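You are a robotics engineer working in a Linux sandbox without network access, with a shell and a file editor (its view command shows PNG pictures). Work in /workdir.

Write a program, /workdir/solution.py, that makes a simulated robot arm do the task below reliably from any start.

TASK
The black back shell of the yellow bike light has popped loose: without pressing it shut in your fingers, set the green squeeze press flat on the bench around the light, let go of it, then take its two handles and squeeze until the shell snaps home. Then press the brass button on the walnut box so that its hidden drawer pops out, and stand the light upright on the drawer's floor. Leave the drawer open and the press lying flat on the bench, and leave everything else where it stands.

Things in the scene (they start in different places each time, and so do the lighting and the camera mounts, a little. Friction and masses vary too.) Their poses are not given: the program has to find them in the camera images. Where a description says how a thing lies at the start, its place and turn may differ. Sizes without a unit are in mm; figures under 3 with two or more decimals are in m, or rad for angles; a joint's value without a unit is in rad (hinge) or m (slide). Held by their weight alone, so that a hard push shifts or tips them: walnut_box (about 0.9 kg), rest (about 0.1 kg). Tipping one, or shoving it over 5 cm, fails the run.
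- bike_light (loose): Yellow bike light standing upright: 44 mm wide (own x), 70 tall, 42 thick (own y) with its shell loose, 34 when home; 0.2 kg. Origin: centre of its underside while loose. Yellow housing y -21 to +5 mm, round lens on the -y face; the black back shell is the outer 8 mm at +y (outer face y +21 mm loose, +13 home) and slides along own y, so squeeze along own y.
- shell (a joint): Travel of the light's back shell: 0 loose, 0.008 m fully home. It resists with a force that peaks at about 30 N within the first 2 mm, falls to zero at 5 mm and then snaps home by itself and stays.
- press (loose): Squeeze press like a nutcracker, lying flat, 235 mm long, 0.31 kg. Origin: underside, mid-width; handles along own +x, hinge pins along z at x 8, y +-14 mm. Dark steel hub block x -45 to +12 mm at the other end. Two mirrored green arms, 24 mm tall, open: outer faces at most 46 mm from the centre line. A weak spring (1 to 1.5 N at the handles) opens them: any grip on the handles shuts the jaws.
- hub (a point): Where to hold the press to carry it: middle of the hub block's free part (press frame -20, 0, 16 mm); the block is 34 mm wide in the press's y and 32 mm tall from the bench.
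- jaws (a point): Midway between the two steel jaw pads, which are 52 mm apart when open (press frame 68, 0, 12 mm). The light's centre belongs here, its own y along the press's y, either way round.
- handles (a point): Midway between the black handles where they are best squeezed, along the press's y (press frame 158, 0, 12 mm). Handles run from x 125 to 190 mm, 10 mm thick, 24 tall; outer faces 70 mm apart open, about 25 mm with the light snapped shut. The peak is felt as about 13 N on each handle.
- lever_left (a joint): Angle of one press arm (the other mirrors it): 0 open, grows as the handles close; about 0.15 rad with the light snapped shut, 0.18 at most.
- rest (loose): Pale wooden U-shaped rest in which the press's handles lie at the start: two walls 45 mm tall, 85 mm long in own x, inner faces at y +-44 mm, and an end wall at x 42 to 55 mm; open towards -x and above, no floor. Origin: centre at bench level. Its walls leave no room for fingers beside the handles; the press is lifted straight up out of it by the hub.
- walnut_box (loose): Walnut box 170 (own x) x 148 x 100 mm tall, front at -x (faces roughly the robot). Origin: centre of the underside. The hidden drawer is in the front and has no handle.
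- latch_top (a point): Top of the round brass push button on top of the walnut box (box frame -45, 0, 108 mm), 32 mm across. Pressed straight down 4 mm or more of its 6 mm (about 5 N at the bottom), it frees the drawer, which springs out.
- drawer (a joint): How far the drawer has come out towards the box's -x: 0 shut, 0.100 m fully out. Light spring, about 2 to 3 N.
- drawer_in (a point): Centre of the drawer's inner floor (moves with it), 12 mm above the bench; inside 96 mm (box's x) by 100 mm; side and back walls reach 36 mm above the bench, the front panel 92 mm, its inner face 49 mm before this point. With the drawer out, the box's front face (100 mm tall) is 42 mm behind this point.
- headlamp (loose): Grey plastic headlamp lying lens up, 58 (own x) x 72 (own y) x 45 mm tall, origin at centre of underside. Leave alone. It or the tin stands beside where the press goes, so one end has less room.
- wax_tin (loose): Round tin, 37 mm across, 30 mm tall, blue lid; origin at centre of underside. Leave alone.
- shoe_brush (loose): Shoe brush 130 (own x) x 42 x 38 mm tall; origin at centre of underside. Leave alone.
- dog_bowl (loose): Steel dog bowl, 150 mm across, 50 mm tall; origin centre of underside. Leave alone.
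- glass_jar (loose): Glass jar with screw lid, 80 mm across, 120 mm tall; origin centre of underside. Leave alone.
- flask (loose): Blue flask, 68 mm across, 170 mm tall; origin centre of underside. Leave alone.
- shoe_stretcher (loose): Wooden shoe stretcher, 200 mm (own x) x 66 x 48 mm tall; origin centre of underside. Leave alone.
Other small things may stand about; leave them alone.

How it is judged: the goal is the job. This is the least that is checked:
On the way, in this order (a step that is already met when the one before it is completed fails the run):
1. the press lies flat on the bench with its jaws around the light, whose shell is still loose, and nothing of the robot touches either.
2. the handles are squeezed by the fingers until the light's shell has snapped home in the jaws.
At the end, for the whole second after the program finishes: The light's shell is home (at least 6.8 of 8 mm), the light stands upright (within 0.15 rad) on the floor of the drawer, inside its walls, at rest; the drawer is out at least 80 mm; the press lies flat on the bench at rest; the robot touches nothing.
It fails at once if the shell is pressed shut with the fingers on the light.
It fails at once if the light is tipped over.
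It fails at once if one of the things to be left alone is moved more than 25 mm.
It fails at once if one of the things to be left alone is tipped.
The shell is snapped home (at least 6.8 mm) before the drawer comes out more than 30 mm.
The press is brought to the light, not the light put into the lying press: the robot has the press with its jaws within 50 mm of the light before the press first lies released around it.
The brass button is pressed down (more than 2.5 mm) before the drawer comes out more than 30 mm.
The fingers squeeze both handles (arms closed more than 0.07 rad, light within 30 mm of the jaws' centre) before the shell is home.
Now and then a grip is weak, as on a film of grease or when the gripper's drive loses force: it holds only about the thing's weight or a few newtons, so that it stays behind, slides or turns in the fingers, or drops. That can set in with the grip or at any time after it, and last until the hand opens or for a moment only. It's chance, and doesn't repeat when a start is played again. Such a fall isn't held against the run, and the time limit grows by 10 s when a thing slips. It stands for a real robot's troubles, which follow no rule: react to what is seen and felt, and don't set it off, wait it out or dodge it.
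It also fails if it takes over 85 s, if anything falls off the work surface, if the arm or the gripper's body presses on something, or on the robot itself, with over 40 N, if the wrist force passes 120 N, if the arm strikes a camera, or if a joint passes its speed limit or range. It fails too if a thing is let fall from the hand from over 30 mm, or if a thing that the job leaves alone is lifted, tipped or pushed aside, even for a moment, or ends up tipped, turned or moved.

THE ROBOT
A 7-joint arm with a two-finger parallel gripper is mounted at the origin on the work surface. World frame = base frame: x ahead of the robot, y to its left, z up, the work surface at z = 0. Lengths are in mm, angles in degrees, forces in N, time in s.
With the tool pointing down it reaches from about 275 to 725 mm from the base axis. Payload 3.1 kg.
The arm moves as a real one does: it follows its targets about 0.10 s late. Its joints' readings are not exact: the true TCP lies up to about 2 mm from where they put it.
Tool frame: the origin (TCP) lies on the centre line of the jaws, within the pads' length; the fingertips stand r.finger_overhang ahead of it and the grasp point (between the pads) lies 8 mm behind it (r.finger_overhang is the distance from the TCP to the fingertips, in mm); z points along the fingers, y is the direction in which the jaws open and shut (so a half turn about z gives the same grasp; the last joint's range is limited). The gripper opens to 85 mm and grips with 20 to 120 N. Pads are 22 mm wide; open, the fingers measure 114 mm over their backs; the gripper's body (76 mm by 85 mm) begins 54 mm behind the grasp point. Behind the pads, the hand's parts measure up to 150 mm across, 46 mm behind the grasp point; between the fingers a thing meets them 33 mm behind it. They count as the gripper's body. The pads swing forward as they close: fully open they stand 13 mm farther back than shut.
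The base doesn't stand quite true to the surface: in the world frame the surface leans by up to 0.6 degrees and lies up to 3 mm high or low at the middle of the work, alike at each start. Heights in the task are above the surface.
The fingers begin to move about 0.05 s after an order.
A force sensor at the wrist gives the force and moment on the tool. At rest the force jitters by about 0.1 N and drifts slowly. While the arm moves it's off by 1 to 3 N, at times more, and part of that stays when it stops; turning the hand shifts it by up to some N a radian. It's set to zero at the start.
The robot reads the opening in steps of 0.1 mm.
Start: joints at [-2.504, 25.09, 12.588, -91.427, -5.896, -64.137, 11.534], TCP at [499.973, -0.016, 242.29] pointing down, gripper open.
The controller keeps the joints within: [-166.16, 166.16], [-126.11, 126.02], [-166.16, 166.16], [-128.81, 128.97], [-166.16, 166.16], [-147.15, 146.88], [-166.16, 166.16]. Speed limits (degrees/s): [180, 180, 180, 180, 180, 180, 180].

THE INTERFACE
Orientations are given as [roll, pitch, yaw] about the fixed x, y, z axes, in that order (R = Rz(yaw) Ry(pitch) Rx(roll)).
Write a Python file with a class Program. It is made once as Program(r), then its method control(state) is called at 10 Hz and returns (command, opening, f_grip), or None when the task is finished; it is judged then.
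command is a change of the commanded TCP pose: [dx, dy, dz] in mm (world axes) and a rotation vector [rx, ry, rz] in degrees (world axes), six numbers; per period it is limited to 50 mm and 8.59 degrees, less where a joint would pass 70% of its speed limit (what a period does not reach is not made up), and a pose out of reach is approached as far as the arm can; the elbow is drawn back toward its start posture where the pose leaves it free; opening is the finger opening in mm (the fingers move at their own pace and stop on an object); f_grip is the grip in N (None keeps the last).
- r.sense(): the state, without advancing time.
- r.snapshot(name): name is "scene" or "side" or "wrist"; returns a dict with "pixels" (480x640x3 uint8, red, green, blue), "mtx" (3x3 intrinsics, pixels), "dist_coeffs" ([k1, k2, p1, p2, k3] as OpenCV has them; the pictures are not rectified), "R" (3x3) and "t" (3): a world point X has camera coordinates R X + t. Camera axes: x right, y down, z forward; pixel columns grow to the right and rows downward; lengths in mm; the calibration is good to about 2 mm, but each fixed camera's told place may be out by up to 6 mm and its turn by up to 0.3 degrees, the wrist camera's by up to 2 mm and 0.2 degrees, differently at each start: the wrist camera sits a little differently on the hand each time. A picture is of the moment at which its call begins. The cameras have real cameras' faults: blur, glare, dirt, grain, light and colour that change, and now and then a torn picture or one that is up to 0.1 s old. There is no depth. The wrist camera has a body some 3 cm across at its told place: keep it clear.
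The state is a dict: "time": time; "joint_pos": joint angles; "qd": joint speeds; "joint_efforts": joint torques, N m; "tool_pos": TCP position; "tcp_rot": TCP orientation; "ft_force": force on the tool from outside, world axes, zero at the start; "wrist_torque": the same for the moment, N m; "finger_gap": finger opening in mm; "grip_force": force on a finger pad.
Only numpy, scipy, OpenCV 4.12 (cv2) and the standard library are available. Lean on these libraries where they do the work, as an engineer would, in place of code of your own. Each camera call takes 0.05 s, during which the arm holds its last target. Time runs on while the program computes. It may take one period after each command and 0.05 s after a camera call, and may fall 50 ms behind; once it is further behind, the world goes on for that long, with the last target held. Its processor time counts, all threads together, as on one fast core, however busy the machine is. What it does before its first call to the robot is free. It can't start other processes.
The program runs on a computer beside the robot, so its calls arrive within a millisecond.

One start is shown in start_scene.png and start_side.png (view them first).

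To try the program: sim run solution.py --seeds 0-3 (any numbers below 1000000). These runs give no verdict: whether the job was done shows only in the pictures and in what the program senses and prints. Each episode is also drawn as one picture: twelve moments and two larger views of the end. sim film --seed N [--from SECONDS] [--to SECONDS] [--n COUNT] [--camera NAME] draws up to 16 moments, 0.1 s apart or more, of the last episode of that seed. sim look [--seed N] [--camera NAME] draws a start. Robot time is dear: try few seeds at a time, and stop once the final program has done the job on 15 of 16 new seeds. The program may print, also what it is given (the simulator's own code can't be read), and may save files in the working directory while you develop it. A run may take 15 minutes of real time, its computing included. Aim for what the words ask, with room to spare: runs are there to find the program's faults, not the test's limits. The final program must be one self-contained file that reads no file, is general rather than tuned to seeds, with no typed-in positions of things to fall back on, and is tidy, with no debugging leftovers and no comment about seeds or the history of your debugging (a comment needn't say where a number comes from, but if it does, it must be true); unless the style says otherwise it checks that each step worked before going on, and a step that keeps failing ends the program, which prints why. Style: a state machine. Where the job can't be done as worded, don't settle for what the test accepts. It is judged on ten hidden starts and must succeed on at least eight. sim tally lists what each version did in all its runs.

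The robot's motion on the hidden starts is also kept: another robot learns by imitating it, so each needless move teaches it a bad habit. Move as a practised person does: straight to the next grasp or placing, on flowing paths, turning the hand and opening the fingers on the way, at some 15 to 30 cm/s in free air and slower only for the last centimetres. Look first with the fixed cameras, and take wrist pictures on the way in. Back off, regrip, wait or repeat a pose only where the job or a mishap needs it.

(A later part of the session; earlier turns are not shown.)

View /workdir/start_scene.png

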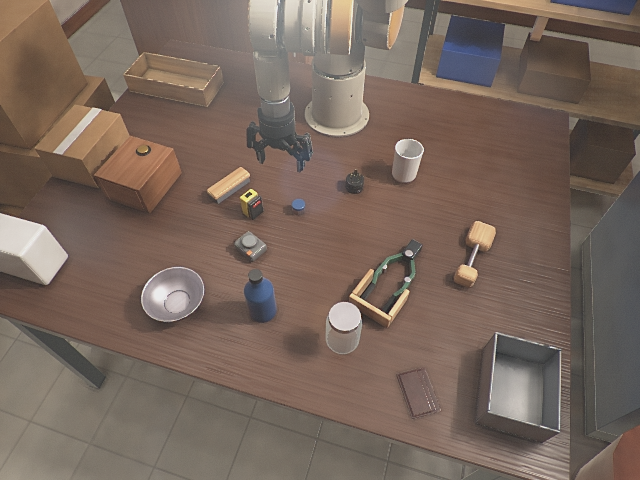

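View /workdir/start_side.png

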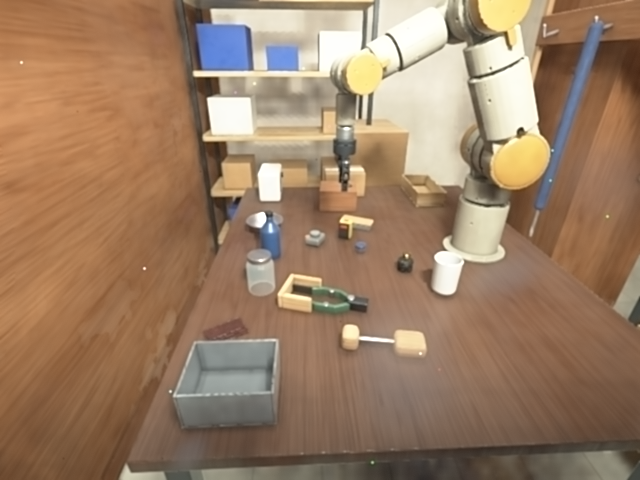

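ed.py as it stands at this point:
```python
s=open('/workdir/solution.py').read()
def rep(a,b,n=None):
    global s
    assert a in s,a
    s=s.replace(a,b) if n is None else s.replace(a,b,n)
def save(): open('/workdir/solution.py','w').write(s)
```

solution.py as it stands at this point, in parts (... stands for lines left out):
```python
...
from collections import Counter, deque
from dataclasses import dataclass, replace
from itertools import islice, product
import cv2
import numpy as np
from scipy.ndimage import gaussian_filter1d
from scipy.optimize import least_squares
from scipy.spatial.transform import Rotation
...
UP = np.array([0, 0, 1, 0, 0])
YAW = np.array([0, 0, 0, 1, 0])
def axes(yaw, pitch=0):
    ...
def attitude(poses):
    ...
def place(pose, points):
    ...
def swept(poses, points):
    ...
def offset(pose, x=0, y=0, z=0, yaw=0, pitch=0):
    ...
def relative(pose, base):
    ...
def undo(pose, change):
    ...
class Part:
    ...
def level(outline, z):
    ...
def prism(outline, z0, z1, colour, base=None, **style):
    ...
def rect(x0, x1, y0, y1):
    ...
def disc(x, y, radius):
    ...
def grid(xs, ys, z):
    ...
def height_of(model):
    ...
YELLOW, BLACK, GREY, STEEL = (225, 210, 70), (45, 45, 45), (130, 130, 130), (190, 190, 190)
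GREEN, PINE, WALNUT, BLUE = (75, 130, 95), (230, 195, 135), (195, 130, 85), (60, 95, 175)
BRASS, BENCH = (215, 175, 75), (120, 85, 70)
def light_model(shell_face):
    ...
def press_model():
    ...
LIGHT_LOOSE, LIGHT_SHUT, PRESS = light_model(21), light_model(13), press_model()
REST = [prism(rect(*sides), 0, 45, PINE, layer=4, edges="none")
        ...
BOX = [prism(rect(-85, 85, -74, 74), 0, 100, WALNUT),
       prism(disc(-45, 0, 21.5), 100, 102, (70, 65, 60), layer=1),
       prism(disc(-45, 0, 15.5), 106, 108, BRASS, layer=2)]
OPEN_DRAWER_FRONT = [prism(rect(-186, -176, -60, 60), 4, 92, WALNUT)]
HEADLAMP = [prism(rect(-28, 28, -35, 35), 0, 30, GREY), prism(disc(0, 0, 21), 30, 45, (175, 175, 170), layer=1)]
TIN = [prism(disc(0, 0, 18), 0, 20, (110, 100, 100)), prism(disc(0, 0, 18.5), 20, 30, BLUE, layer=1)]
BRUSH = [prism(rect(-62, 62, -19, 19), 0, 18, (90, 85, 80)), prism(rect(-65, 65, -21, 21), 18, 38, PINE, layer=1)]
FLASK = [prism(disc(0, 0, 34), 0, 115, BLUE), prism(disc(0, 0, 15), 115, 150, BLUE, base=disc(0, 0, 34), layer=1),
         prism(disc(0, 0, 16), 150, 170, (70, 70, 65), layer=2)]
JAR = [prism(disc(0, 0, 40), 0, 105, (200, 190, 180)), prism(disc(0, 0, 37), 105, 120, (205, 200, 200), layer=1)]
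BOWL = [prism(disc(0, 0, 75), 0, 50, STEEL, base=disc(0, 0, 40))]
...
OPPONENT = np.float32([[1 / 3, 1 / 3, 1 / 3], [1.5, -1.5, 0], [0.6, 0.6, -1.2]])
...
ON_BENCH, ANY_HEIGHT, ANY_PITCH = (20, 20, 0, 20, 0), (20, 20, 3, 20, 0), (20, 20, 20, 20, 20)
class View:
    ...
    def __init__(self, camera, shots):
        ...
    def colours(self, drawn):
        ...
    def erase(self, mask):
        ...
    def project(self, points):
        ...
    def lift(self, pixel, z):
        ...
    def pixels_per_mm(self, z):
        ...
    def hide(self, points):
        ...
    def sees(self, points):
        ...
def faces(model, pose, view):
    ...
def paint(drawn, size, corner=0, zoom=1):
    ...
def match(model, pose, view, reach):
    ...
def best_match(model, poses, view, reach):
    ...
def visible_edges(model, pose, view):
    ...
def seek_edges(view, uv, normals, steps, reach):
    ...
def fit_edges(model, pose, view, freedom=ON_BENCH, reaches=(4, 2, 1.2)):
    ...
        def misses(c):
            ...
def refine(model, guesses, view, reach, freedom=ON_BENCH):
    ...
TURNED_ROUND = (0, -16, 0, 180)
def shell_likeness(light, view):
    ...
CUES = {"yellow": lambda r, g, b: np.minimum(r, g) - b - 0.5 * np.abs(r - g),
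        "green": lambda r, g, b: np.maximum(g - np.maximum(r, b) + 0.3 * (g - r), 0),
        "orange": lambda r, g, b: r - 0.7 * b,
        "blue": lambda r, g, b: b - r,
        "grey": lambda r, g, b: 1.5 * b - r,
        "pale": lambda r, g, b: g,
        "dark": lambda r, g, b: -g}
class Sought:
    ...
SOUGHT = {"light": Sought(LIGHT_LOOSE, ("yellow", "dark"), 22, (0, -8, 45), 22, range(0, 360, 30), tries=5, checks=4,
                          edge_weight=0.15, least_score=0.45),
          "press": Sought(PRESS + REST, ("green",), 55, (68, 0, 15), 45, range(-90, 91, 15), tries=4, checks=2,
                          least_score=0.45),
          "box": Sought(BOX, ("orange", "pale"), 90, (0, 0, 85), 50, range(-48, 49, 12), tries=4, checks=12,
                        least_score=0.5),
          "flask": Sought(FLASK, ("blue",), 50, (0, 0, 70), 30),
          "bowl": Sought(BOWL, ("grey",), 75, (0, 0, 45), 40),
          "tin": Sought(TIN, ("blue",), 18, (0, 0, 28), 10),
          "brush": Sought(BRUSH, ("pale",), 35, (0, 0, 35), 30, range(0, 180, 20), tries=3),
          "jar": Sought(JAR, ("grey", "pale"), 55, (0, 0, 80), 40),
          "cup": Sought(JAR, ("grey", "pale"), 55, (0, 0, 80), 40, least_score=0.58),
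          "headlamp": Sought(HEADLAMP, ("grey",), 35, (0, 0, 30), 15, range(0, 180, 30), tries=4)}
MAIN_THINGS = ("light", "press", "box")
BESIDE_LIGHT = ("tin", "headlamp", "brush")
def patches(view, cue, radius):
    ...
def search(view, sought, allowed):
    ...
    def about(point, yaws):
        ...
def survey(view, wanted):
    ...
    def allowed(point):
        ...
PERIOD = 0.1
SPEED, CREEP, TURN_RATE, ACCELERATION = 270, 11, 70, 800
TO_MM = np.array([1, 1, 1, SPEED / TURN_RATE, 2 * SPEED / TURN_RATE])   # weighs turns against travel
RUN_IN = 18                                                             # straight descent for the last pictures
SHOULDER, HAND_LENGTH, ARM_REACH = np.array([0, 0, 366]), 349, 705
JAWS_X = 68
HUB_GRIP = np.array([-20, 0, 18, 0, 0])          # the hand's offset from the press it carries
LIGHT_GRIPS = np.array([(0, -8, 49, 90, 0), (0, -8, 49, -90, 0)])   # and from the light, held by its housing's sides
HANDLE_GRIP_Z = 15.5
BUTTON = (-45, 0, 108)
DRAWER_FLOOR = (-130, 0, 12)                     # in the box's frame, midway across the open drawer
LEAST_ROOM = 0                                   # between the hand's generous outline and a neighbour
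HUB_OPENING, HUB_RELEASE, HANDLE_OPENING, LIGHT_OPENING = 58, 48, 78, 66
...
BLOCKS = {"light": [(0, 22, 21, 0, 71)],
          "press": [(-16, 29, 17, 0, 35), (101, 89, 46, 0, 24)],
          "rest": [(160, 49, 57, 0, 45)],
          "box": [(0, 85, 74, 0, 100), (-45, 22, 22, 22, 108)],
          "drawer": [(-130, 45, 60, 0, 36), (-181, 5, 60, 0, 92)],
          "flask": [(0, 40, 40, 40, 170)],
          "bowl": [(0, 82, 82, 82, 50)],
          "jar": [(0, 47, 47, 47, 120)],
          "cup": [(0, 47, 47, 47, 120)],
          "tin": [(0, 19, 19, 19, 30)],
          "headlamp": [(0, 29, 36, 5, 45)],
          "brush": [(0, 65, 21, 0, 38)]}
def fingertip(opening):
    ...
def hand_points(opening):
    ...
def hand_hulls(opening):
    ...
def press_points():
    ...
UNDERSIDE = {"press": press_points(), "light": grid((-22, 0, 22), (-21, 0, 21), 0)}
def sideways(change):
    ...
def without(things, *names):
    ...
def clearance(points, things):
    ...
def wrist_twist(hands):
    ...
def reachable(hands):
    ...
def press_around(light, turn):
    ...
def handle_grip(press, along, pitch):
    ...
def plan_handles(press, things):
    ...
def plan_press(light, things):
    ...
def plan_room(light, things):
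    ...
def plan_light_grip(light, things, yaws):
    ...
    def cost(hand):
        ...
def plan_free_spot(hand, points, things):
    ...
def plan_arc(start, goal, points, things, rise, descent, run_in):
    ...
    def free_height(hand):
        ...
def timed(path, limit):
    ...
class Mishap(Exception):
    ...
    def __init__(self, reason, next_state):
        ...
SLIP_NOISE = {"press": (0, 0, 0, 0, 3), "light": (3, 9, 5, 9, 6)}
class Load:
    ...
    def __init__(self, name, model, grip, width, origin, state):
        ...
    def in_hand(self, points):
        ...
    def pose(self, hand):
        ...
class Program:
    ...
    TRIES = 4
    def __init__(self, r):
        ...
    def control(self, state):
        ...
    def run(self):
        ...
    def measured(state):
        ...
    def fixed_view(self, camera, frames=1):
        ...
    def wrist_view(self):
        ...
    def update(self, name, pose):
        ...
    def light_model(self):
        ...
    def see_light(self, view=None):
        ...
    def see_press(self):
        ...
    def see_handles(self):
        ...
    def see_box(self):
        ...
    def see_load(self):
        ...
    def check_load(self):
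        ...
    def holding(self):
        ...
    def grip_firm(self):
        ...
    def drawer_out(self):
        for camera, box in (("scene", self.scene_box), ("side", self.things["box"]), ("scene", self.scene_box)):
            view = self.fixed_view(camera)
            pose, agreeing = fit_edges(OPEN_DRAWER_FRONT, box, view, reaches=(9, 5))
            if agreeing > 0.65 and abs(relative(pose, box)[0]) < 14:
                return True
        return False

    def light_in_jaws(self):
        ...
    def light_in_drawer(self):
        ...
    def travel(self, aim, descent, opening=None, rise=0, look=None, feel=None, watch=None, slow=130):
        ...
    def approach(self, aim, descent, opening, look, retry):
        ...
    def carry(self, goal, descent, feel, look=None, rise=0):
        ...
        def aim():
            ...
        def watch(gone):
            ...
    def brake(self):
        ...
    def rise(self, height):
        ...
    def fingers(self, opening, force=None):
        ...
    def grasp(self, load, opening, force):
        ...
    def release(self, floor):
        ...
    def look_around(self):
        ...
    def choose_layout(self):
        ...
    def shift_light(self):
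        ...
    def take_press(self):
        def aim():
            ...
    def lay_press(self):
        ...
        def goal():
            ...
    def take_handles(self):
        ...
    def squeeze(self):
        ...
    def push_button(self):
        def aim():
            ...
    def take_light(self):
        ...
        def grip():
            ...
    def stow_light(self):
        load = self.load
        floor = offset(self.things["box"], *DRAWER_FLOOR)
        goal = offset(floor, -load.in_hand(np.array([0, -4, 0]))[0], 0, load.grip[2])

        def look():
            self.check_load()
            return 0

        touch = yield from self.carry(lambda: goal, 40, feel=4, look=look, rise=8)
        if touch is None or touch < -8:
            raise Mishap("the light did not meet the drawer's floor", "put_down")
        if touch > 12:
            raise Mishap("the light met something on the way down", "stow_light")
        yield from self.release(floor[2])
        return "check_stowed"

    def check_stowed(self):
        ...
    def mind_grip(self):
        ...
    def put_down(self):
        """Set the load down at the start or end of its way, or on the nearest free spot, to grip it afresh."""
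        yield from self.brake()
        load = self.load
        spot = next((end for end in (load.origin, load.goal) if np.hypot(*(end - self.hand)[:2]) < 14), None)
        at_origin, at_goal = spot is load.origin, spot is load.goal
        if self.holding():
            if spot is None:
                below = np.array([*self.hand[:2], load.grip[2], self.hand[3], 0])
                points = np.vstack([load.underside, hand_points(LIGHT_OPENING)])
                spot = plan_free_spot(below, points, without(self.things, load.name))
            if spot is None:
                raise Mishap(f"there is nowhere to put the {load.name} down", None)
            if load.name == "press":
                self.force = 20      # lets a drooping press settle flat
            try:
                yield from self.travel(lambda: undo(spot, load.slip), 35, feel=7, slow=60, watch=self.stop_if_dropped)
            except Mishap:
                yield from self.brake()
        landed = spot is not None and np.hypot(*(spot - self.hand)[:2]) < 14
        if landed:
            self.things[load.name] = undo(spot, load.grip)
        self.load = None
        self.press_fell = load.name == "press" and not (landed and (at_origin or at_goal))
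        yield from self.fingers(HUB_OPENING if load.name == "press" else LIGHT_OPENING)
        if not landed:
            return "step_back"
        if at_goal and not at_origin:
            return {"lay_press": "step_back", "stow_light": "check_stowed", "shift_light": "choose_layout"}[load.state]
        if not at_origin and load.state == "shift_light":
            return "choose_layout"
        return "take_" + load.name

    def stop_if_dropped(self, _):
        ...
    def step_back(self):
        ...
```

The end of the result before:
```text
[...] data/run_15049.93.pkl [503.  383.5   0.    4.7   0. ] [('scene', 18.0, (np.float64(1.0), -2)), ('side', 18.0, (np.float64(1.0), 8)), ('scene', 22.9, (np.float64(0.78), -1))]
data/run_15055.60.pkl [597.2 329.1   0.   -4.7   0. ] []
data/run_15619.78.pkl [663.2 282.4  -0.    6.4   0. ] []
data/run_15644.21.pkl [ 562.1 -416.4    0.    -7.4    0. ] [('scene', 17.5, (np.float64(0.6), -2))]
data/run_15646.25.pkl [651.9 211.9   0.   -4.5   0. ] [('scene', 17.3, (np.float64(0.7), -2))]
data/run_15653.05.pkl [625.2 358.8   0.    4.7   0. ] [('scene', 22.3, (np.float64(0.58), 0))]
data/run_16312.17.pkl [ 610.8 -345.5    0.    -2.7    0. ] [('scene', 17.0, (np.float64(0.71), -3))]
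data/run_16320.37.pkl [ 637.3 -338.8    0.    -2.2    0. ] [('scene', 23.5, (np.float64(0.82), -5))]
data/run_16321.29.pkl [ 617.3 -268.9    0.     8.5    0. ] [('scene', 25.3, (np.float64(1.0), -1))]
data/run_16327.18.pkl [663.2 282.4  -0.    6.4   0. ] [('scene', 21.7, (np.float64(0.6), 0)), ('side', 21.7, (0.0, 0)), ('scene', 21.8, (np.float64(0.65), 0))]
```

```bash
cd /workdir && cat > p.py <<'E'
from ed import *
rep("agreeing > 0.65 and abs","agreeing > 0.5 and abs")
rep('''        if touch is None or touch < -8:
''','''        if touch is None or touch < -8:
            load.goal, self.pushes = load.origin, 0
''')
save()
E
python3 p.py
cat > flt.py <<'E'

_F={}
def weak(s,c,phase,t,dur,extra):
    if 'on' not in _F and s.phase==phase and s.state['time']-s.t0>=t:
        _F['on']=s.state['time']; _F['w']=s.state['finger_gap']+extra; _F['o']=c[1]; s.log('FAULT')
    if 'on' in _F and 'off' not in _F:
        if c[1]>_F['o']+5 or s.state['time']-_F['on']>dur: _F['off']=1; s.log('FAULT off')
        else: return c[0],_F['w'],c[2]
    return c
E
mk(){ cat solution.py devtail.py flt.py > $1.py; echo "def FAULT(s,c): return weak(s,c,$2)" >> $1.py; }
mk fa "'lay_press',0.05,99,1.0"; mk fb "'lay_press',1.3,0.15,0.8"; mk fc "'stow_light',0.05,99,1.0"; mk fd "'squeeze',0.05,99,-12"
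(sim run fa.py --seeds 0 > la.txt 2>&1 & sim run fb.py --seeds 2 > lb.txt 2>&1 & sim run fc.py --seeds 135 > lc.txt 2>&1 & sim run fd.py --seeds 3 > ld.txt 2>&1 & wait); cat la.txt lb.txt lc.txt ld.txt
```

```text
seed 0: ran (28.13 s, 0.63 s of it while the program computed)
  peaks (forces smoothed over 0.04 s; joint_speed as a share of its limit): {'wrist_N': 20.37, 'joint_speed': 0.28}
  printed:
      0.0 >> look_around 
      0.0 >> choose_layout 
      0.0 >> take_press -6
      2.6   see press [ 418.2 -393.6    1.6    1.7    0. ] 8.8 [0.47]
      2.8   see press [ 418.1 -394.1   -1.8    1.4    0. ] 0.7 [0.66]
      3.4   arrived [ 398.1 -394.6   16.2    1.4    0. ] touch None [-0.6  0.  -0.9]
      3.8   gap 32.4 103 [ 1.3  0.4 10. ]
      3.8 >> lay_press 
      3.9 FAULT
    In state lay_press: the grip on the press has weakened; going on with mind_grip.
      4.0 >> mind_grip 
      4.1 >> put_down 
      5.6   arrived [ 398.1 -394.6   16.3    1.4    0. ] touch 0.2 [-1.   4.3 19.1]
      5.6 FAULT off
      5.9   gap 58.0 0 [-0.3  0.3 -0.8]
      5.9 >> take_press -6
      6.1   see press [ 421.1 -397.4   -0.1    0.7    0. ] 4.8 [0.7]
      6.4   see press [ 421.  -397.1   -0.1    0.3    0. ] 0.5 [0.65]
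      7.1   arrived [ 401.  -397.2   17.9    0.3    0. ] touch None [-0.4  0.3 -0.6]
      7.5   gap 32.4 103 [ 1.6  0.3 10.1]
      7.5 >> lay_press 
      7.9   load [ 1.4  0.3  0.9 -0.7  0. ] True [0.72]
      9.3   load [ 2.2 -1.   3.3  1.6  0. ] True [0.74]
      9.3   see light None inf [0.67]
      9.5   load [ 1.9 -0.7  1.8  1.3  0. ] True [0.76]
      9.5   see light [634.8 -96.7   0.    2.3   0. ] 9.0 [0.6]
      9.7   load [ 1.6 -0.5  1.4  0.6  0. ] True [0.82]
      9.7   see light [634.8 -98.9   0.    2.1   0. ] 2.3 [0.74]
     11.2   arrived [545.4 -92.2  16.4  -4.6   0. ] touch -0.2 [-2.7  2.8 15.7]
     11.4   gap 48.0 0 [ 1.6 -0.4  0.5]
     11.4 >> take_handles 
     12.6   see press [566.5 -94.7  -0.6  -3.9   0. ] 1.2 [0.75]
     12.9   see press [566.6 -95.2  -0.6  -3.8   0. ] 0.5 [0.67]
     13.5   arrived [ 724.3 -105.6   15.8   -3.8    6. ] touch None [ 0.1  0.3 -1.3]
     13.5 >> squeeze 
     14.1   gap 28.2 43 [-1.4  1.9 17.2]
     14.5   gap 77.0 0 [ 0.5 -0.3  0.6]
     14.5 >> push_button 
     16.2   see box [656.7 211.8   0.5  -2.8   0. ] 5.6 [0.66]
     16.5   see box [655.3 212.3  -1.5  -3.8   0. ] 2.0 [0.6]
     18.0   arrived [610.4 215.3 111.2  -3.8   0. ] touch -6.3 [-2.5  0.2 11.7]
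     18.0 >> take_light 
     20.1   see light None inf [0.0]
     20.4   see light [636.2 -93.2  -0.6   1.1   0. ] 6.3 [0.72]
     20.5   see light [636.1 -93.8  -0.6   0.8   0. ] 0.7 [0.91]
     21.2   arrived [ 636.2 -101.8   48.4  -89.2    0. ] touch None [ 3.7 -5.7 -0.9]
     21.2   drawer True [0.65]
     21.6   gap 43.3 55 [ 2.3 -2.8 20.4]
     21.6 >> stow_light 
     22.0   load [0. 0. 0. 0. 0.] True [1.0]
     24.2   load [-3.3  0.   0.   0.   0. ] True [0.89]
     24.4   load [-3.6  0.   0.   0.   0. ] True [0.76]
     25.7   arrived [533.1 220.4  58.9  -3.8   0. ] touch -0.6 [-1.9 -0.6  7.3]
     26.0   gap 66.0 0 [-0.  -0.1  0.1]
     26.0 >> check_stowed 
     26.8   see light [524.4 221.1  10.5  86.    0. ] 3.4 [0.62]
    END check_stowed /workdir/data/run_16624.82.pkl
seed 0 drawn, picture: /workdir/pics/film_67_0.png
1 run
seed 2: ran (31.22 s, 0.68 s of it while the program computed)
  peaks (forces smoothed over 0.04 s; joint_speed as a share of its limit): {'wrist_N': 21.37, 'joint_speed': 0.35}
  printed:
      0.0 >> look_around 
      0.0 >> choose_layout 
      0.0 >> take_press 0
      2.6   see press [381.8 317.9  -2.9 -24.3   0. ] 7.7 [0.87]
      2.7   see press [382.  317.7  -2.4 -24.8   0. ] 0.5 [0.89]
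      3.4   arrived [363.8 326.1  15.6 -24.8   0. ] touch None [-0.6 -0.8 -0.8]
      3.8   gap 32.3 104 [-0.7  1.4 11.3]
      3.8 >> lay_press 
      4.2   load [ 2.2  0.5 -0.2 -0.1  0. ] True [0.94]
      5.1 FAULT
    In state lay_press: the grip on the press has weakened; going on with mind_grip.
      5.2 >> mind_grip 
      5.3 >> put_down 
      5.3 FAULT off
      8.0   arrived [382.2 346.4  15.7  16.1   0. ] touch -2.5 [-3.4 -0.7 16.9]
      8.3   gap 58.0 0 [ 0.1  0.  -0.2]
      8.3 >> take_press 0
      8.6   see press [403.9 353.1  -2.5  16.    0. ] 0.6 [0.94, 0.79]
      8.9   see press [403.5 353.2  -2.4  16.2   0. ] 0.6 [0.84, 0.89]
      9.5   arrived [384.3 347.7  15.6  16.2   0. ] touch None [-0.2 -0.4 -1.5]
      9.9   gap 32.3 103 [-0.2  1.8  7.2]
      9.9 >> lay_press 
     10.3   load [ 3.5  0.3 -0.4 -0.1  0. ] True [0.93]
     12.1   load [ 3.   0.3 -0.9 -0.3  0. ] True [0.92]
     12.1   see light [658.9  58.5   0.   52.9   0. ] 11.3 [0.61]
     12.3   load [ 2.9 -0.1 -1.2  0.1  0. ] True [0.98]
     12.3   see light [657.9  60.    0.   53.9   0. ] 2.3 [0.85]
     14.1   arrived [604.2 -13.4  16.4  53.8   0. ] touch -2.7 [-2.4  1.9 10.1]
     14.3   gap 48.0 0 [0.4 0.8 0.4]
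     14.3 >> take_handles 
     15.8   see press [617.9   3.9  -3.1  53.    0. ] 1.4 [0.83]
     16.0   see press [617.1   3.4  -3.1  52.8   0. ] 1.0 [0.79]
     16.7   arrived [712.5 129.3  16.   52.8  24. ] touch None [-0.6  0.7 -1. ]
     16.7 >> squeeze 
     17.2   gap 30.1 43 [-5.  -0.1 18.8]
     17.6   gap 77.6 0 [0.1 0.6 0.6]
     17.6 >> push_button 
     20.2   see box [ 577.5 -320.    -0.4   -7.5    0. ] 11.2 [0.82]
     20.4   see box [ 576.9 -319.9   -1.7   -7.3    0. ] 0.8 [0.94]
     21.8   arrived [ 532.2 -314.2  113.6   -7.3    0. ] touch -3.6 [-2.2  1.6 13.1]
     21.8 >> take_light 
     23.6   see light [656.   65.3  -3.1  56.2   0. ] 6.8 [0.94]
     23.8   see light [656.5  64.9  -3.1  53.8   0. ] 1.8 [0.93]
     24.6   arrived [662.9  60.2  45.9 -36.2   0. ] touch None [-0.4 -0.7 -1.1]
     24.6   drawer True [0.54]
     25.0   gap 43.3 53 [-0.7  0.5  8. ]
     25.0 >> stow_light 
     25.4   load [0. 0. 0. 0. 0.] True [0.92]
     27.4   load [-3.3  0.   0.   0.   0. ] True [0.79]
     27.6   load [0. 0. 0. 0. 0.] True [0.74]
     28.8   arrived [ 451.9 -304.    59.9   -7.3    0. ] touch 0.6 [-1.2  1.8  9.3]
     29.1   gap 66.0 0 [-0.  -0.5 -0.3]
     29.1 >> check_stowed 
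     29.9   see light [ 444.2 -302.5   10.3   82.6    0. ] 1.2 [0.84]
    END check_stowed /workdir/data/run_16630.07.pkl
seed 2 drawn, picture: /workdir/pics/film_68_2.png
1 run
seed 135: ran (31.34 s, 0.64 s of it while the program computed)
  peaks (forces smoothed over 0.04 s; joint_speed as a share of its limit): {'wrist_N': 56.84, 'joint_speed': 0.42}
  printed:
      0.0 >> look_around 
      0.0 >> choose_layout 
      0.0 >> take_light 
      2.1   see light [684.1 -43.6   0.   41.7   0. ] 4.4 [0.91]
      2.4   see light [683.5 -44.1   0.   41.9   0. ] 0.8 [0.66]
      3.0   arrived [688.9 -50.1  49.  -48.1   0. ] touch None [ 1.1  0.7 -1.3]
      3.4   gap 43.3 55 [-0.   2.9 18.3]
      3.4 >> shift_light 
      3.8   load [-3.3  0.  -6.7  0.   0. ] True [0.99]
      6.1   arrived [451.1 -22.5  50.1 -48.1   0. ] touch -5.6 [0.9 2.  7.7]
      6.4   gap 66.0 0 [1.4 0.4 0.1]
      6.4 >> choose_layout 
      6.4 >> take_press 6
      8.0   see press [420.1 254.5  -3.  -28.4   0. ] 2.8 [0.75]
      8.1   see press [419.9 254.8  -3.  -29.4   0. ] 0.8 [0.93]
      8.8   arrived [402.5 264.7  15.  -29.4   0. ] touch None [ 0.9  0.5 -1.4]
      9.2   gap 32.4 103 [1.8 1.7 6.9]
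      9.2 >> lay_press 
      9.6   load [ 1.3  1.4 -1.  -0.4  0. ] True [0.86]
     11.5   load [ 1.2  1.3 -1.6 -0.8  0. ] True [0.92]
     11.5   see light [444.6 -17.6   0.   42.1   0. ] 3.8 [0.55]
     11.7   load [ 1.1  1.2 -1.9 -0.6  0. ] True [0.94]
     11.7   see light [444.3 -16.3   0.   41.8   0. ] 1.5 [0.67]
     13.5   arrived [385.4 -83.1  16.9  48.4   0. ] touch -3.0 [-0.3 -0.3 10. ]
     13.7   gap 48.0 0 [ 0.4 -1.2 -0.1]
     13.7 >> take_handles 
     14.9   see press [398.1 -68.5  -3.4  48.    0. ] 1.4 [0.92]
     15.1   see press [398.1 -68.   -3.4  47.7   0. ] 0.6 [0.92]
     15.7   arrived [504.3  48.9  12.1  47.7   0. ] touch None [-0.4 -1.  -1.5]
     15.7 >> squeeze 
     16.2   gap 28.5 43 [ 0.7 -0.7 13. ]
     16.6   gap 77.2 0 [-0.4 -1.2  0. ]
     16.6 >> push_button 
     18.4   see box [ 613.6 -274.8   -1.9    7.4    0. ] 7.5 [0.84]
     18.7   see box [ 613.1 -274.5   -3.5    8.2    0. ] 1.0 [0.96]
     19.9   arrived [ 568.5 -280.9  113.3    8.2    0. ] touch -2.1 [-2.4  3.7 13.1]
     19.9 >> take_light 
     21.6   see light [443.9 -12.9  -3.4  41.9   0. ] 3.4 [0.79]
     21.9   see light [443.7 -12.3  -3.4  42.3   0. ] 0.9 [0.86]
     22.6   arrived [449.1 -18.2  45.6 -47.7   0. ] touch None [ 1.   0.6 -1.7]
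     22.6   drawer True [1.0]
     23.1   gap 43.3 55 [ 1.   4.  22.7]
     23.1 >> stow_light 
     23.2 FAULT
    In state stow_light: the grip on the light has weakened; going on with mind_grip.
     23.3 >> mind_grip 
     23.4 >> put_down 
     24.0   arrived [449.1 -18.2  77.6 -47.7   0. ] touch 32.0 [-6.3  1.  39.3]
     24.0 FAULT off
     24.3   gap 66.0 0 [2.2 0.5 0.2]
     24.3 >> take_light 
     24.4   see light [444.5 -11.8  -3.4  43.5   0. ] 1.5 [0.97]
     24.5   see light [444.8 -11.7  -3.4  42.8   0. ] 0.6 [0.99]
     25.3   arrived [450.2 -17.6  45.6 -47.2   0. ] touch None [ 0.9  0.8 -1. ]
     25.3   drawer True [1.0]
     25.7   gap 43.3 52 [1.4 0.8 1.9]
     25.7 >> stow_light 
     26.1   load [0. 0. 0. 0. 0.] True [0.98]
     27.6   load [0. 0. 0. 0. 0.] True [0.78]
     27.7   load [0. 0. 0. 0. 0.] True [0.73]
     28.9   arrived [ 488.4 -292.4   58.6    8.2    0. ] touch 1.1 [-2.2  1.6  6.7]
     29.2   gap 66.0 0 [-0.2 -0.1 -0.3]
     29.2 >> check_stowed 
     30.0   see light [ 480.1 -291.4    8.5  100.7    0. ] 3.0 [0.57]
    END check_stowed /workdir/data/run_16629.20.pkl
seed 135 drawn, picture: /workdir/pics/film_66_135.png
1 run
seed 3: ran (25.12 s, 0.72 s of it while the program computed)
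  peaks (forces smoothed over 0.04 s; joint_speed as a share of its limit): {'wrist_N': 18.39, 'joint_speed': 0.31}
  printed:
      0.0 >> look_around 
      0.0   see light [554.8 -57.3   0.  -25.5   0. ] 2.7 [0.97, 0.97, 0.94, 0.75, 1.0, 0.7, 0.69, 0.7, 0.7, 0.78, 0.77, 0.59, 0.58, 0.46, 0.24, 0.44, 0.23, 0.92]
      0.0 >> choose_layout 
      0.0 >> take_press -6
      2.4   see press [ 434.5 -305.5    0.3  -19.7    0. ] 3.3 [0.87]
      2.6   see press [ 434.  -305.5   -0.1  -18.5    0. ] 1.1 [0.95]
      3.2   arrived [ 415.  -299.2   17.9  -18.5    0. ] touch None [ 0.2 -0.9 -1.3]
      3.6   gap 32.3 103 [1.9 1.  9.9]
      3.6 >> lay_press 
      4.0   load [ 0.8  0.7  1.2 -0.2  0. ] True [0.94]
      5.3   load [0.6 0.  0.7 0.6 0. ] True [0.98]
      5.3   see light [555.1 -56.4   0.  -23.9   0. ] 1.7 [0.72]
      5.5   load [0.5 0.3 0.4 0.2 0. ] True [0.96]
      5.5   see light [555.3 -56.9   0.  -24.8   0. ] 1.0 [0.84]
      7.2   arrived [479.1 -11.8  16.6 -31.    0. ] touch -1.1 [-2.5  0.9  7.1]
      7.4   gap 48.0 0 [ 0.9 -0.7  0.3]
      7.4 >> take_handles 
      8.6   see press [495.2 -22.6  -1.5 -31.6   0. ] 2.0 [0.96]
      8.7   see press [495.5 -22.7  -1.5 -31.7   0. ] 0.4 [1.0]
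      9.4   arrived [ 630.  -105.7   14.   -31.7    0. ] touch None [ 0.2 -0.6 -1.1]
      9.4 >> squeeze 
      9.5 FAULT
      9.7   gap 60.3 2 [ 1.7 -0.8  1.8]
      9.7 FAULT off
      9.9   gap 77.8 0 [ 0.3 -0.6 -0.1]
    In state squeeze: the shell has not snapped home; going on with squeeze.
      9.9 >> squeeze 
     10.4   gap 28.5 42 [-1.2  1.1 16.7]
     10.8   gap 77.2 0 [ 0.5 -0.8  0. ]
     10.8 >> push_button 
     13.2   see box [581.8 408.2  -2.6   3.4   0. ] 8.2 [0.89]
     13.4   see box [581.9 407.7  -3.8   2.1   0. ] 1.1 [1.0]
     14.8   arrived [536.9 406.  110.8   2.1   0. ] touch -4.4 [ 2.4  0.2 11. ]
     14.8 >> take_light 
     17.1   see light [556.8 -56.   -1.5 -24.4   0. ] 1.9 [0.89]
     17.3   see light [556.6 -57.1  -1.5 -24.9   0. ] 1.3 [0.95]
     18.1   arrived [553.3 -64.4  47.5  65.1   0. ] touch None [-1.1 -0.  -1.1]
     18.1   drawer True [0.71]
     18.5   gap 43.3 52 [-0.8 -0.1  1. ]
     18.5 >> stow_light 
     18.9   load [0. 0. 0. 0. 0.] True [1.0]
     21.3   load [0. 0. 0. 0. 0.] True [1.0]
     21.5   load [0. 0. 0. 0. 0.] True [1.0]
     22.7   arrived [448.  402.7  58.4   2.1   0. ] touch 1.2 [-2.2 -0.7  8.1]
     23.0   gap 66.0 0 [ 0.1 -0.2 -0.3]
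     23.0 >> check_stowed 
     23.8   see light [457.9 402.8   8.2 -87.5   0. ] 1.4 [0.86]
    END check_stowed /workdir/data/run_16619.41.pkl
seed 3 drawn, picture: /workdir/pics/film_69_3.png
1 run
```

```bash
cd /workdir && sed -i 's/35, feel=7, slow=60, watch/35, feel=7, slow=40, watch/' solution.py
mk(){ cat solution.py devtail.py flt.py > $1.py; echo "def FAULT(s,c): return weak(s,c,$2)" >> $1.py; }
mk fa "'lay_press',1.0,0.45,4"; mk fb "'lay_press',2.3,99,2.5"; mk fc "'stow_light',1.2,0.05,1.0"; mk fd "'stow_light',2.7,99,2"
(sim run fa.py --seeds 5 > la.txt 2>&1 & sim run fb.py --seeds 3 > lb.txt 2>&1 & sim run fc.py --seeds 6 > lc.txt 2>&1 & sim run fd.py --seeds 8 > ld.txt 2>&1 & wait); cat la.txt lb.txt lc.txt ld.txt
```

```text
seed 5: ran (20.82 s, 1.77 s of it while the program computed)
  peaks (forces smoothed over 0.04 s; joint_speed as a share of its limit): {'wrist_N': 18.32, 'joint_speed': 0.21}
  printed:
      0.0 >> look_around 
      0.0   see light [ 524.6  -42.4    0.  -175.7    0. ] 6.5 [1.0, 1.0, 1.0, 1.0, 0.95, 1.0, 0.78]
      0.0 >> choose_layout 
      0.0 >> take_press 180
      2.2   see press [ 457.  -282.6   -0.6    3.5    0. ] 5.9 [0.83]
      2.4   see press [ 455.9 -283.    -1.2    4.4    0. ] 1.6 [0.92]
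      3.1   arrived [ 435.9 -284.5   16.8    4.4    0. ] touch None [-0.4 -0.1 -1.2]
      3.5   gap 32.4 104 [ 1.4 -0.3 10.4]
      3.5 >> lay_press 
      3.9   load [ 1.1 -0.4  0.1  0.1  0. ] True [0.92]
      4.5 FAULT
    In state lay_press: the grip on the press has weakened; going on with mind_grip.
      4.6 >> mind_grip 
      4.7 >> put_down 
      4.8 FAULT off
      5.1   gap 58.0 0 [ 0.1 -0.1  0.1]
      5.1 >> step_back 
      5.9   arrived [ 420.7 -128.8  230.     4.2    0. ] touch None [-0.6 -0.2  1.1]
      5.9 >> choose_layout 
      5.9 >> take_press 177
      7.1   see press [ 473.  -152.3   38.8    9.9  -14.3] 26.1 [0.73]
      7.3   see press [ 473.3 -152.4   38.8   10.1  -13.9] 0.4 [0.74]
    In state take_press: the wrist camera gives no steady fix; going on with step_back.
      8.6 >> step_back 
      9.7   arrived [ 415.6 -144.6  230.    10.3    0. ] touch None [-0.4 -0.3  1.4]
      9.7 >> choose_layout 
      9.7 >> take_press 177
     10.8   see press [ 473.3 -152.2   38.6    9.9  -13.5] 29.3 [0.73]
     11.0   see press [ 472.9 -152.5   38.6   10.1  -14.4] 0.6 [0.78]
    In state take_press: the wrist camera gives no steady fix; going on with step_back.
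     12.2 >> step_back 
     13.3   arrived [ 414.6 -147.4  230.    10.5    0. ] touch None [-0.6 -0.   1.1]
     13.3 >> choose_layout 
     13.3 >> take_press 177
     14.5   see press [ 476.2 -154.1   37.6   10.1   -9.5] 31.3 [0.73]
     14.6   see press [ 474.5 -154.8   38.    10.8  -13.9] 2.2 [0.68]
    In state take_press: the wrist camera gives no steady fix; going on with step_back.
     15.9 >> step_back 
     17.0   arrived [ 414.2 -148.4  230.    11.2    0. ] touch None [-0.2 -0.2  1.4]
     17.0 >> choose_layout 
     17.0 >> take_press 177
     18.1   see press [ 476.5 -155.7   36.6   10.6  -10.8] 21.6 [0.64]
     18.3   see press [ 474.8 -156.1   35.    10.9  -13. ] 1.6 [0.61]
    Gave up in state take_press: the wrist camera gives no steady fix.
    END take_press /workdir/data/run_16690.09.pkl
seed 5 drawn, picture: /workdir/pics/film_73_5.png
1 run
seed 3: ran (25.76 s, 1.01 s of it while the program computed)
  peaks (forces smoothed over 0.04 s; joint_speed as a share of its limit): {'wrist_N': 71.25, 'joint_speed': 0.32}
  printed:
      0.0 >> look_around 
      0.0   see light [554.8 -57.2   0.  -25.5   0. ] 2.7 [0.97, 0.97, 0.94, 0.75, 1.0, 0.7, 0.69, 0.7, 0.7, 0.78, 0.77, 0.59, 0.58, 0.46, 0.24, 0.44, 0.23, 0.92]
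      0.0 >> choose_layout 
      0.0 >> take_press -6
      2.4   see press [ 434.8 -305.6    0.6  -20.     0. ] 3.1 [0.81]
      2.5   see press [ 433.9 -305.5   -0.2  -18.6    0. ] 1.6 [0.97]
      3.2   arrived [ 415.  -299.1   17.8  -18.6    0. ] touch None [-0.1 -0.3 -1.8]
      3.6   gap 32.3 104 [ 2.   0.9 10.1]
      3.6 >> lay_press 
      4.0   load [ 1.1  0.7  1.7 -0.2  0. ] True [0.91]
      5.2   load [0.8 0.1 1.1 0.6 0. ] True [0.95]
      5.2   see light [555.4 -56.1   0.  -24.7   0. ] 1.7 [0.77]
      5.5   load [1.2 0.1 1.  0.5 0. ] True [0.93]
      5.5   see light [555.4 -56.5   0.  -25.    0. ] 0.5 [0.85]
      5.9 FAULT
    In state lay_press: the grip on the press has weakened; going on with mind_grip.
      6.0 >> mind_grip 
      6.1 >> put_down 
      6.9   arrived [478.9 -10.6  41.4 -31.5   0. ] touch 24.4 [-6.8  7.7 44. ]
      6.9 FAULT off
      7.2   gap 58.0 0 [ 0.5  0.2 -0.2]
      7.2 >> step_back 
      8.3   arrived [439.9  -9.7 230.  -31.5   0. ] touch None [-0.4 -1.1  1.1]
      8.3 >> take_handles 
      9.9   see press [478.3 -43.1   0.  -19.3   0. ] 5.3 [0.66]
     10.1   see press [479.5 -43.4   0.  -19.4   0. ] 1.4 [0.8]
     10.7   arrived [609.7 -89.4  15.5 -19.4   0. ] touch None [ 0.5 -0.6 -1.6]
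     10.7 >> squeeze 
     11.2   gap 34.4 41 [-0.7  1.7 29.5]
     11.6   gap 77.9 0 [ 0.4 -0.4  0.2]
     11.6 >> push_button 
     13.9   see box [581.9 409.   -2.6   3.3   0. ] 8.5 [0.89]
     14.2   see box [581.9 408.4  -4.    2.1   0. ] 1.3 [0.96]
     15.6   arrived [536.9 406.7 110.7   2.1   0. ] touch -4.3 [-0.9 -2.3 17.2]
     15.6 >> take_light 
     17.9   see light [552.1 -62.8  -0.  -20.2   0. ] 3.9 [0.88]
     18.2   see light [551.8 -64.4  -0.  -20.7   0. ] 1.9 [0.84]
     18.9   arrived [549.  -71.9  49.   69.3   0. ] touch None [-0.4  0.2 -1.1]
     18.9   drawer True [0.63]
     19.4   gap 43.3 52 [-1.  -0.3 -2. ]
     19.4 >> stow_light 
     19.8   load [0. 0. 0. 0. 0.] True [1.0]
     22.2   load [0. 0. 0. 0. 0.] True [1.0]
     22.5   load [0. 0. 0. 0. 0.] True [0.76]
     23.4   arrived [448.  403.4  59.9   2.1   0. ] touch 2.9 [-2.  -0.5  5.5]
     23.7   gap 66.0 0 [-0.2 -0.2 -0.4]
     23.7 >> check_stowed 
     24.4   see light [456.4 404.5   8.  -88.1   0. ] 1.3 [0.86]
    END check_stowed /workdir/data/run_16690.90.pkl
seed 3 drawn, picture: /workdir/pics/film_71_3.png
1 run
seed 6: ran (26.6 s, 0.8 s of it while the program computed)
  peaks (forces smoothed over 0.04 s; joint_speed as a share of its limit): {'wrist_N': 51.85, 'joint_speed': 0.26}
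  printed:
      0.0 >> look_around 
      0.0   see light [ 430.    48.3   -0.  -182.2    0. ] 6.5 [0.98, 1.0, 0.93, 0.95, 0.79, 0.0, 0.86, 0.86]
      0.0 >> choose_layout 
      0.0 >> take_press 186
      2.2   see press [400.9 267.1  -1.5   3.9   0. ] 6.4 [0.85]
      2.4   see press [401.1 266.7  -1.1   3.1   0. ] 0.8 [0.98]
      3.0   arrived [381.1 265.7  16.9   3.1   0. ] touch None [-0.7  0.1 -1.3]
      3.4   gap 32.3 102 [0.8 0.6 3.7]
      3.4 >> lay_press 
      3.8   load [ 2.6 -0.4  0.3  0.5  0. ] True [0.97]
      4.9   load [ 3.2 -0.4  1.1 -0.3  0. ] True [0.88]
      4.9   see light [431.4  45.   -0.  177.3   0. ] 3.8 [0.71]
      5.0   load [ 2.2 -0.4 -0.3  0.3  0. ] True [0.94]
      5.0   see light [432.2  47.6  -0.  178.8   0. ] 3.5 [0.98]
      5.2   load [ 2.2 -0.4 -0.3  0.3  0. ] True [0.94]
      5.2   see light [431.9  47.6  -0.  178.6   0. ] 0.4 [0.98]
      6.7   arrived [341.9  40.6  18.1   4.3   0. ] touch -0.2 [-4.8  8.4 46.8]
      6.9   gap 48.0 0 [0.4 0.3 0.7]
      6.9 >> take_handles 
      8.1   see press [359.3  42.4  -0.6   4.4   0. ] 3.0 [0.92]
      8.3   see press [360.5  42.8  -0.6   4.2   0. ] 1.3 [0.86]
      8.9   arrived [518.   54.4  14.9   4.2   0. ] touch None [-0.7  0.1 -1.1]
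      8.9 >> squeeze 
      9.4   gap 28.8 43 [-0.6  1.  19. ]
      9.8   gap 77.3 0 [-0.3 -0.1  0.2]
      9.8 >> push_button 
     11.3   see box [ 526.3 -233.5    0.3    2.5    0. ] 5.5 [0.89]
     11.6   see box [ 525.5 -233.2   -0.3    3.2    0. ] 1.2 [0.97]
     13.0   arrived [ 480.6 -235.8  113.5    3.2    0. ] touch -5.2 [-2.4 -0.4 12.6]
     13.0 >> take_light 
     15.0   see light [432.9  43.9  -0.6 179.3   0. ] 4.2 [0.75]
     15.3   see light [433.1  42.6  -0.6 178.8   0. ] 1.5 [0.95]
     16.0   arrived [433.3  50.6  48.4  88.8   0. ] touch None [-3.8 -1.5 -0.6]
     16.0   drawer True [0.54]
     16.5   gap 43.3 53 [-4.2 -1.7  3.4]
     16.5 >> stow_light 
     16.9   load [0. 0. 0. 0. 0.] True [0.99]
     17.7 FAULT
    In state stow_light: the grip on the light has weakened; going on with mind_grip.
     17.8 >> mind_grip 
     17.8 FAULT off
     17.9 >> put_down 
     18.3   gap 65.4 0 [-2.1  0.1  0.2]
     18.3 >> step_back 
     19.0   arrived [417.8 -83.3 230.   38.7   0. ] touch None [-2.2  0.3  0.8]
     19.0 >> take_light 
     19.9   see light [426.8 -77.8  -0.  126.1   0. ] 5.8 [0.86]
     20.2   see light [426.8 -78.2  -0.  125.8   0. ] 0.5 [0.91]
     20.9   arrived [433.3 -73.5  49.   35.8   0. ] touch None [-2.3 -0.  -0.6]
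     20.9   drawer True [0.62]
     21.3   gap 43.3 53 [-1.1  0.9  3.4]
     21.3 >> stow_light 
     21.7   load [0. 0. 0. 0. 0.] True [1.0]
     22.8   load [0. 0. 0. 0. 0.] True [1.0]
     22.9   load [0. 0. 0. 0. 0.] True [1.0]
     24.1   arrived [ 399.7 -240.3   61.2    3.2    0. ] touch 0.5 [-2.2  2.5 12.4]
     24.4   gap 66.0 0 [-0.2 -0.4  0.1]
     24.4 >> check_stowed 
     25.2   see light [ 395.  -240.6   11.7   94.1    0. ] 4.0 [0.96]
    END check_stowed /workdir/data/run_16695.99.pkl
seed 6 drawn, picture: /workdir/pics/film_70_6.png
1 run
seed 8: ran (26.15 s, 0.75 s of it while the program computed)
  peaks (forces smoothed over 0.04 s; joint_speed as a share of its limit): {'wrist_N': 26.42, 'joint_speed': 0.36}
  printed:
      0.0 >> look_around 
      0.0   see light [462.2   3.   -0.   35.3   0. ] 10.0 [1.0, 1.0, 1.0, 0.9, 1.0, 1.0, 1.0, 1.0, 1.0, 1.0, 1.0, 0.74, 0.79, 1.0, 1.0, 0.6, 0.61, 0.93]
      0.0 >> choose_layout 
      0.0 >> take_press -6
      2.6   see press [416.  372.1  -1.6  27.8   0. ] 14.3 [0.78]
      2.8   see press [415.7 372.5  -1.7  26.3   0. ] 1.3 [0.87]
      3.5   arrived [397.7 363.7  16.3  26.3   0. ] touch None [ 1.2 -0.3 -1.2]
      3.9   gap 32.3 102 [ 1.8 -0.6 -3.1]
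      3.9 >> lay_press 
      4.2   load [ 2.9  1.1  0.3 -0.2  0. ] True [0.91]
      5.9   load [ 2.2  1.1 -0.6 -0.3  0. ] True [0.91]
      5.9   see light [462.3  -7.2  -0.   36.3   0. ] 10.7 [0.71]
      6.2   load [ 2.6  1.1 -0.2 -0.4  0. ] True [0.92]
      6.2   see light [462.5   1.1  -0.   34.1   0. ] 9.3 [0.89]
      6.3   load [ 2.3  1.1 -0.6 -0.3  0. ] True [0.95]
      6.3   see light [462.7   2.   -0.   35.2   0. ] 1.5 [0.93]
      7.8   arrived [384.4 -42.9  17.8  29.4   0. ] touch -0.8 [-1.7  2.9 22.9]
      8.1   gap 48.0 0 [ 2.6 -0.6  0.4]
      8.1 >> take_handles 
      9.2   see press [400.9 -33.9  -1.2  29.2   0. ] 2.5 [0.94]
      9.4   see press [401.  -33.9  -1.2  29.2   0. ] 0.2 [0.93]
     10.1   arrived [538.9  43.3  14.3  29.2   0. ] touch None [ 2.2 -0.2 -1.2]
     10.1 >> squeeze 
     10.6   gap 28.9 43 [ 1.8  1.6 16.6]
     10.9   gap 77.3 0 [ 1.9 -0.6  0.1]
     10.9 >> push_button 
     12.9   see box [ 501.4 -340.9    0.     4.2    0. ] 7.4 [0.97]
     13.1   see box [ 501.  -340.6   -0.2    5.     0. ] 1.0 [1.0]
     14.7   arrived [ 456.2 -344.5  114.     5.     0. ] touch -4.8 [-0.7  2.4 15.9]
     14.7 >> take_light 
     16.4   see light [461.5   5.2  -1.2  35.4   0. ] 3.5 [0.85]
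     16.7   see light [461.6   5.6  -1.2  36.3   0. ] 0.8 [0.92]
     17.4   arrived [466.3  -0.9  47.8 -53.7   0. ] touch None [-1.6  2.9 -0.9]
     17.4   drawer True [1.0]
     17.9   gap 43.3 55 [-2.1  6.1 23.1]
     17.9 >> stow_light 
    In state stow_light: the grip on the light has weakened; going on with mind_grip.
     18.0 >> mind_grip 
     18.1 >> put_down 
     19.1   gap 65.4 0 [-1.8  2.7  0.2]
     19.1 >> take_light 
     19.2   see light [460.4   5.5  -1.2  36.5   0. ] 1.3 [0.95]
     19.4   see light [460.5   5.5  -1.2  36.    0. ] 0.4 [0.96]
     20.1   arrived [465.2  -1.   47.8 -54.    0. ] touch None [-1.4  3.  -0.8]
     20.1   drawer True [1.0]
     20.6   gap 43.3 53 [-1.9  3.7  5.3]
     20.6 >> stow_light 
     20.9   load [0. 0. 0. 0. 0.] True [0.99]
     22.9   load [0. 0. 0. 0. 0.] True [1.0]
     23.1   load [0. 0. 0. 0. 0.] True [0.99]
     23.3 FAULT
    In state stow_light: the grip on the light has weakened; going on with mind_grip.
     23.4 >> mind_grip 
     23.5 >> put_down 
     24.0   arrived [ 375.5 -351.6   91.     5.     0. ] touch 30.2 [-1.6 -0.9 11.3]
     24.0 FAULT off
     24.2   gap 65.1 2 [0.1 0.4 3.9]
     24.2 >> check_stowed 
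     24.8   see light [ 371.  -362.1   11.8  103.4    0. ] 14.6 [0.98]
    END check_stowed /workdir/data/run_16703.34.pkl
seed 8 drawn, picture: /workdir/pics/film_72_8.png
1 run
```

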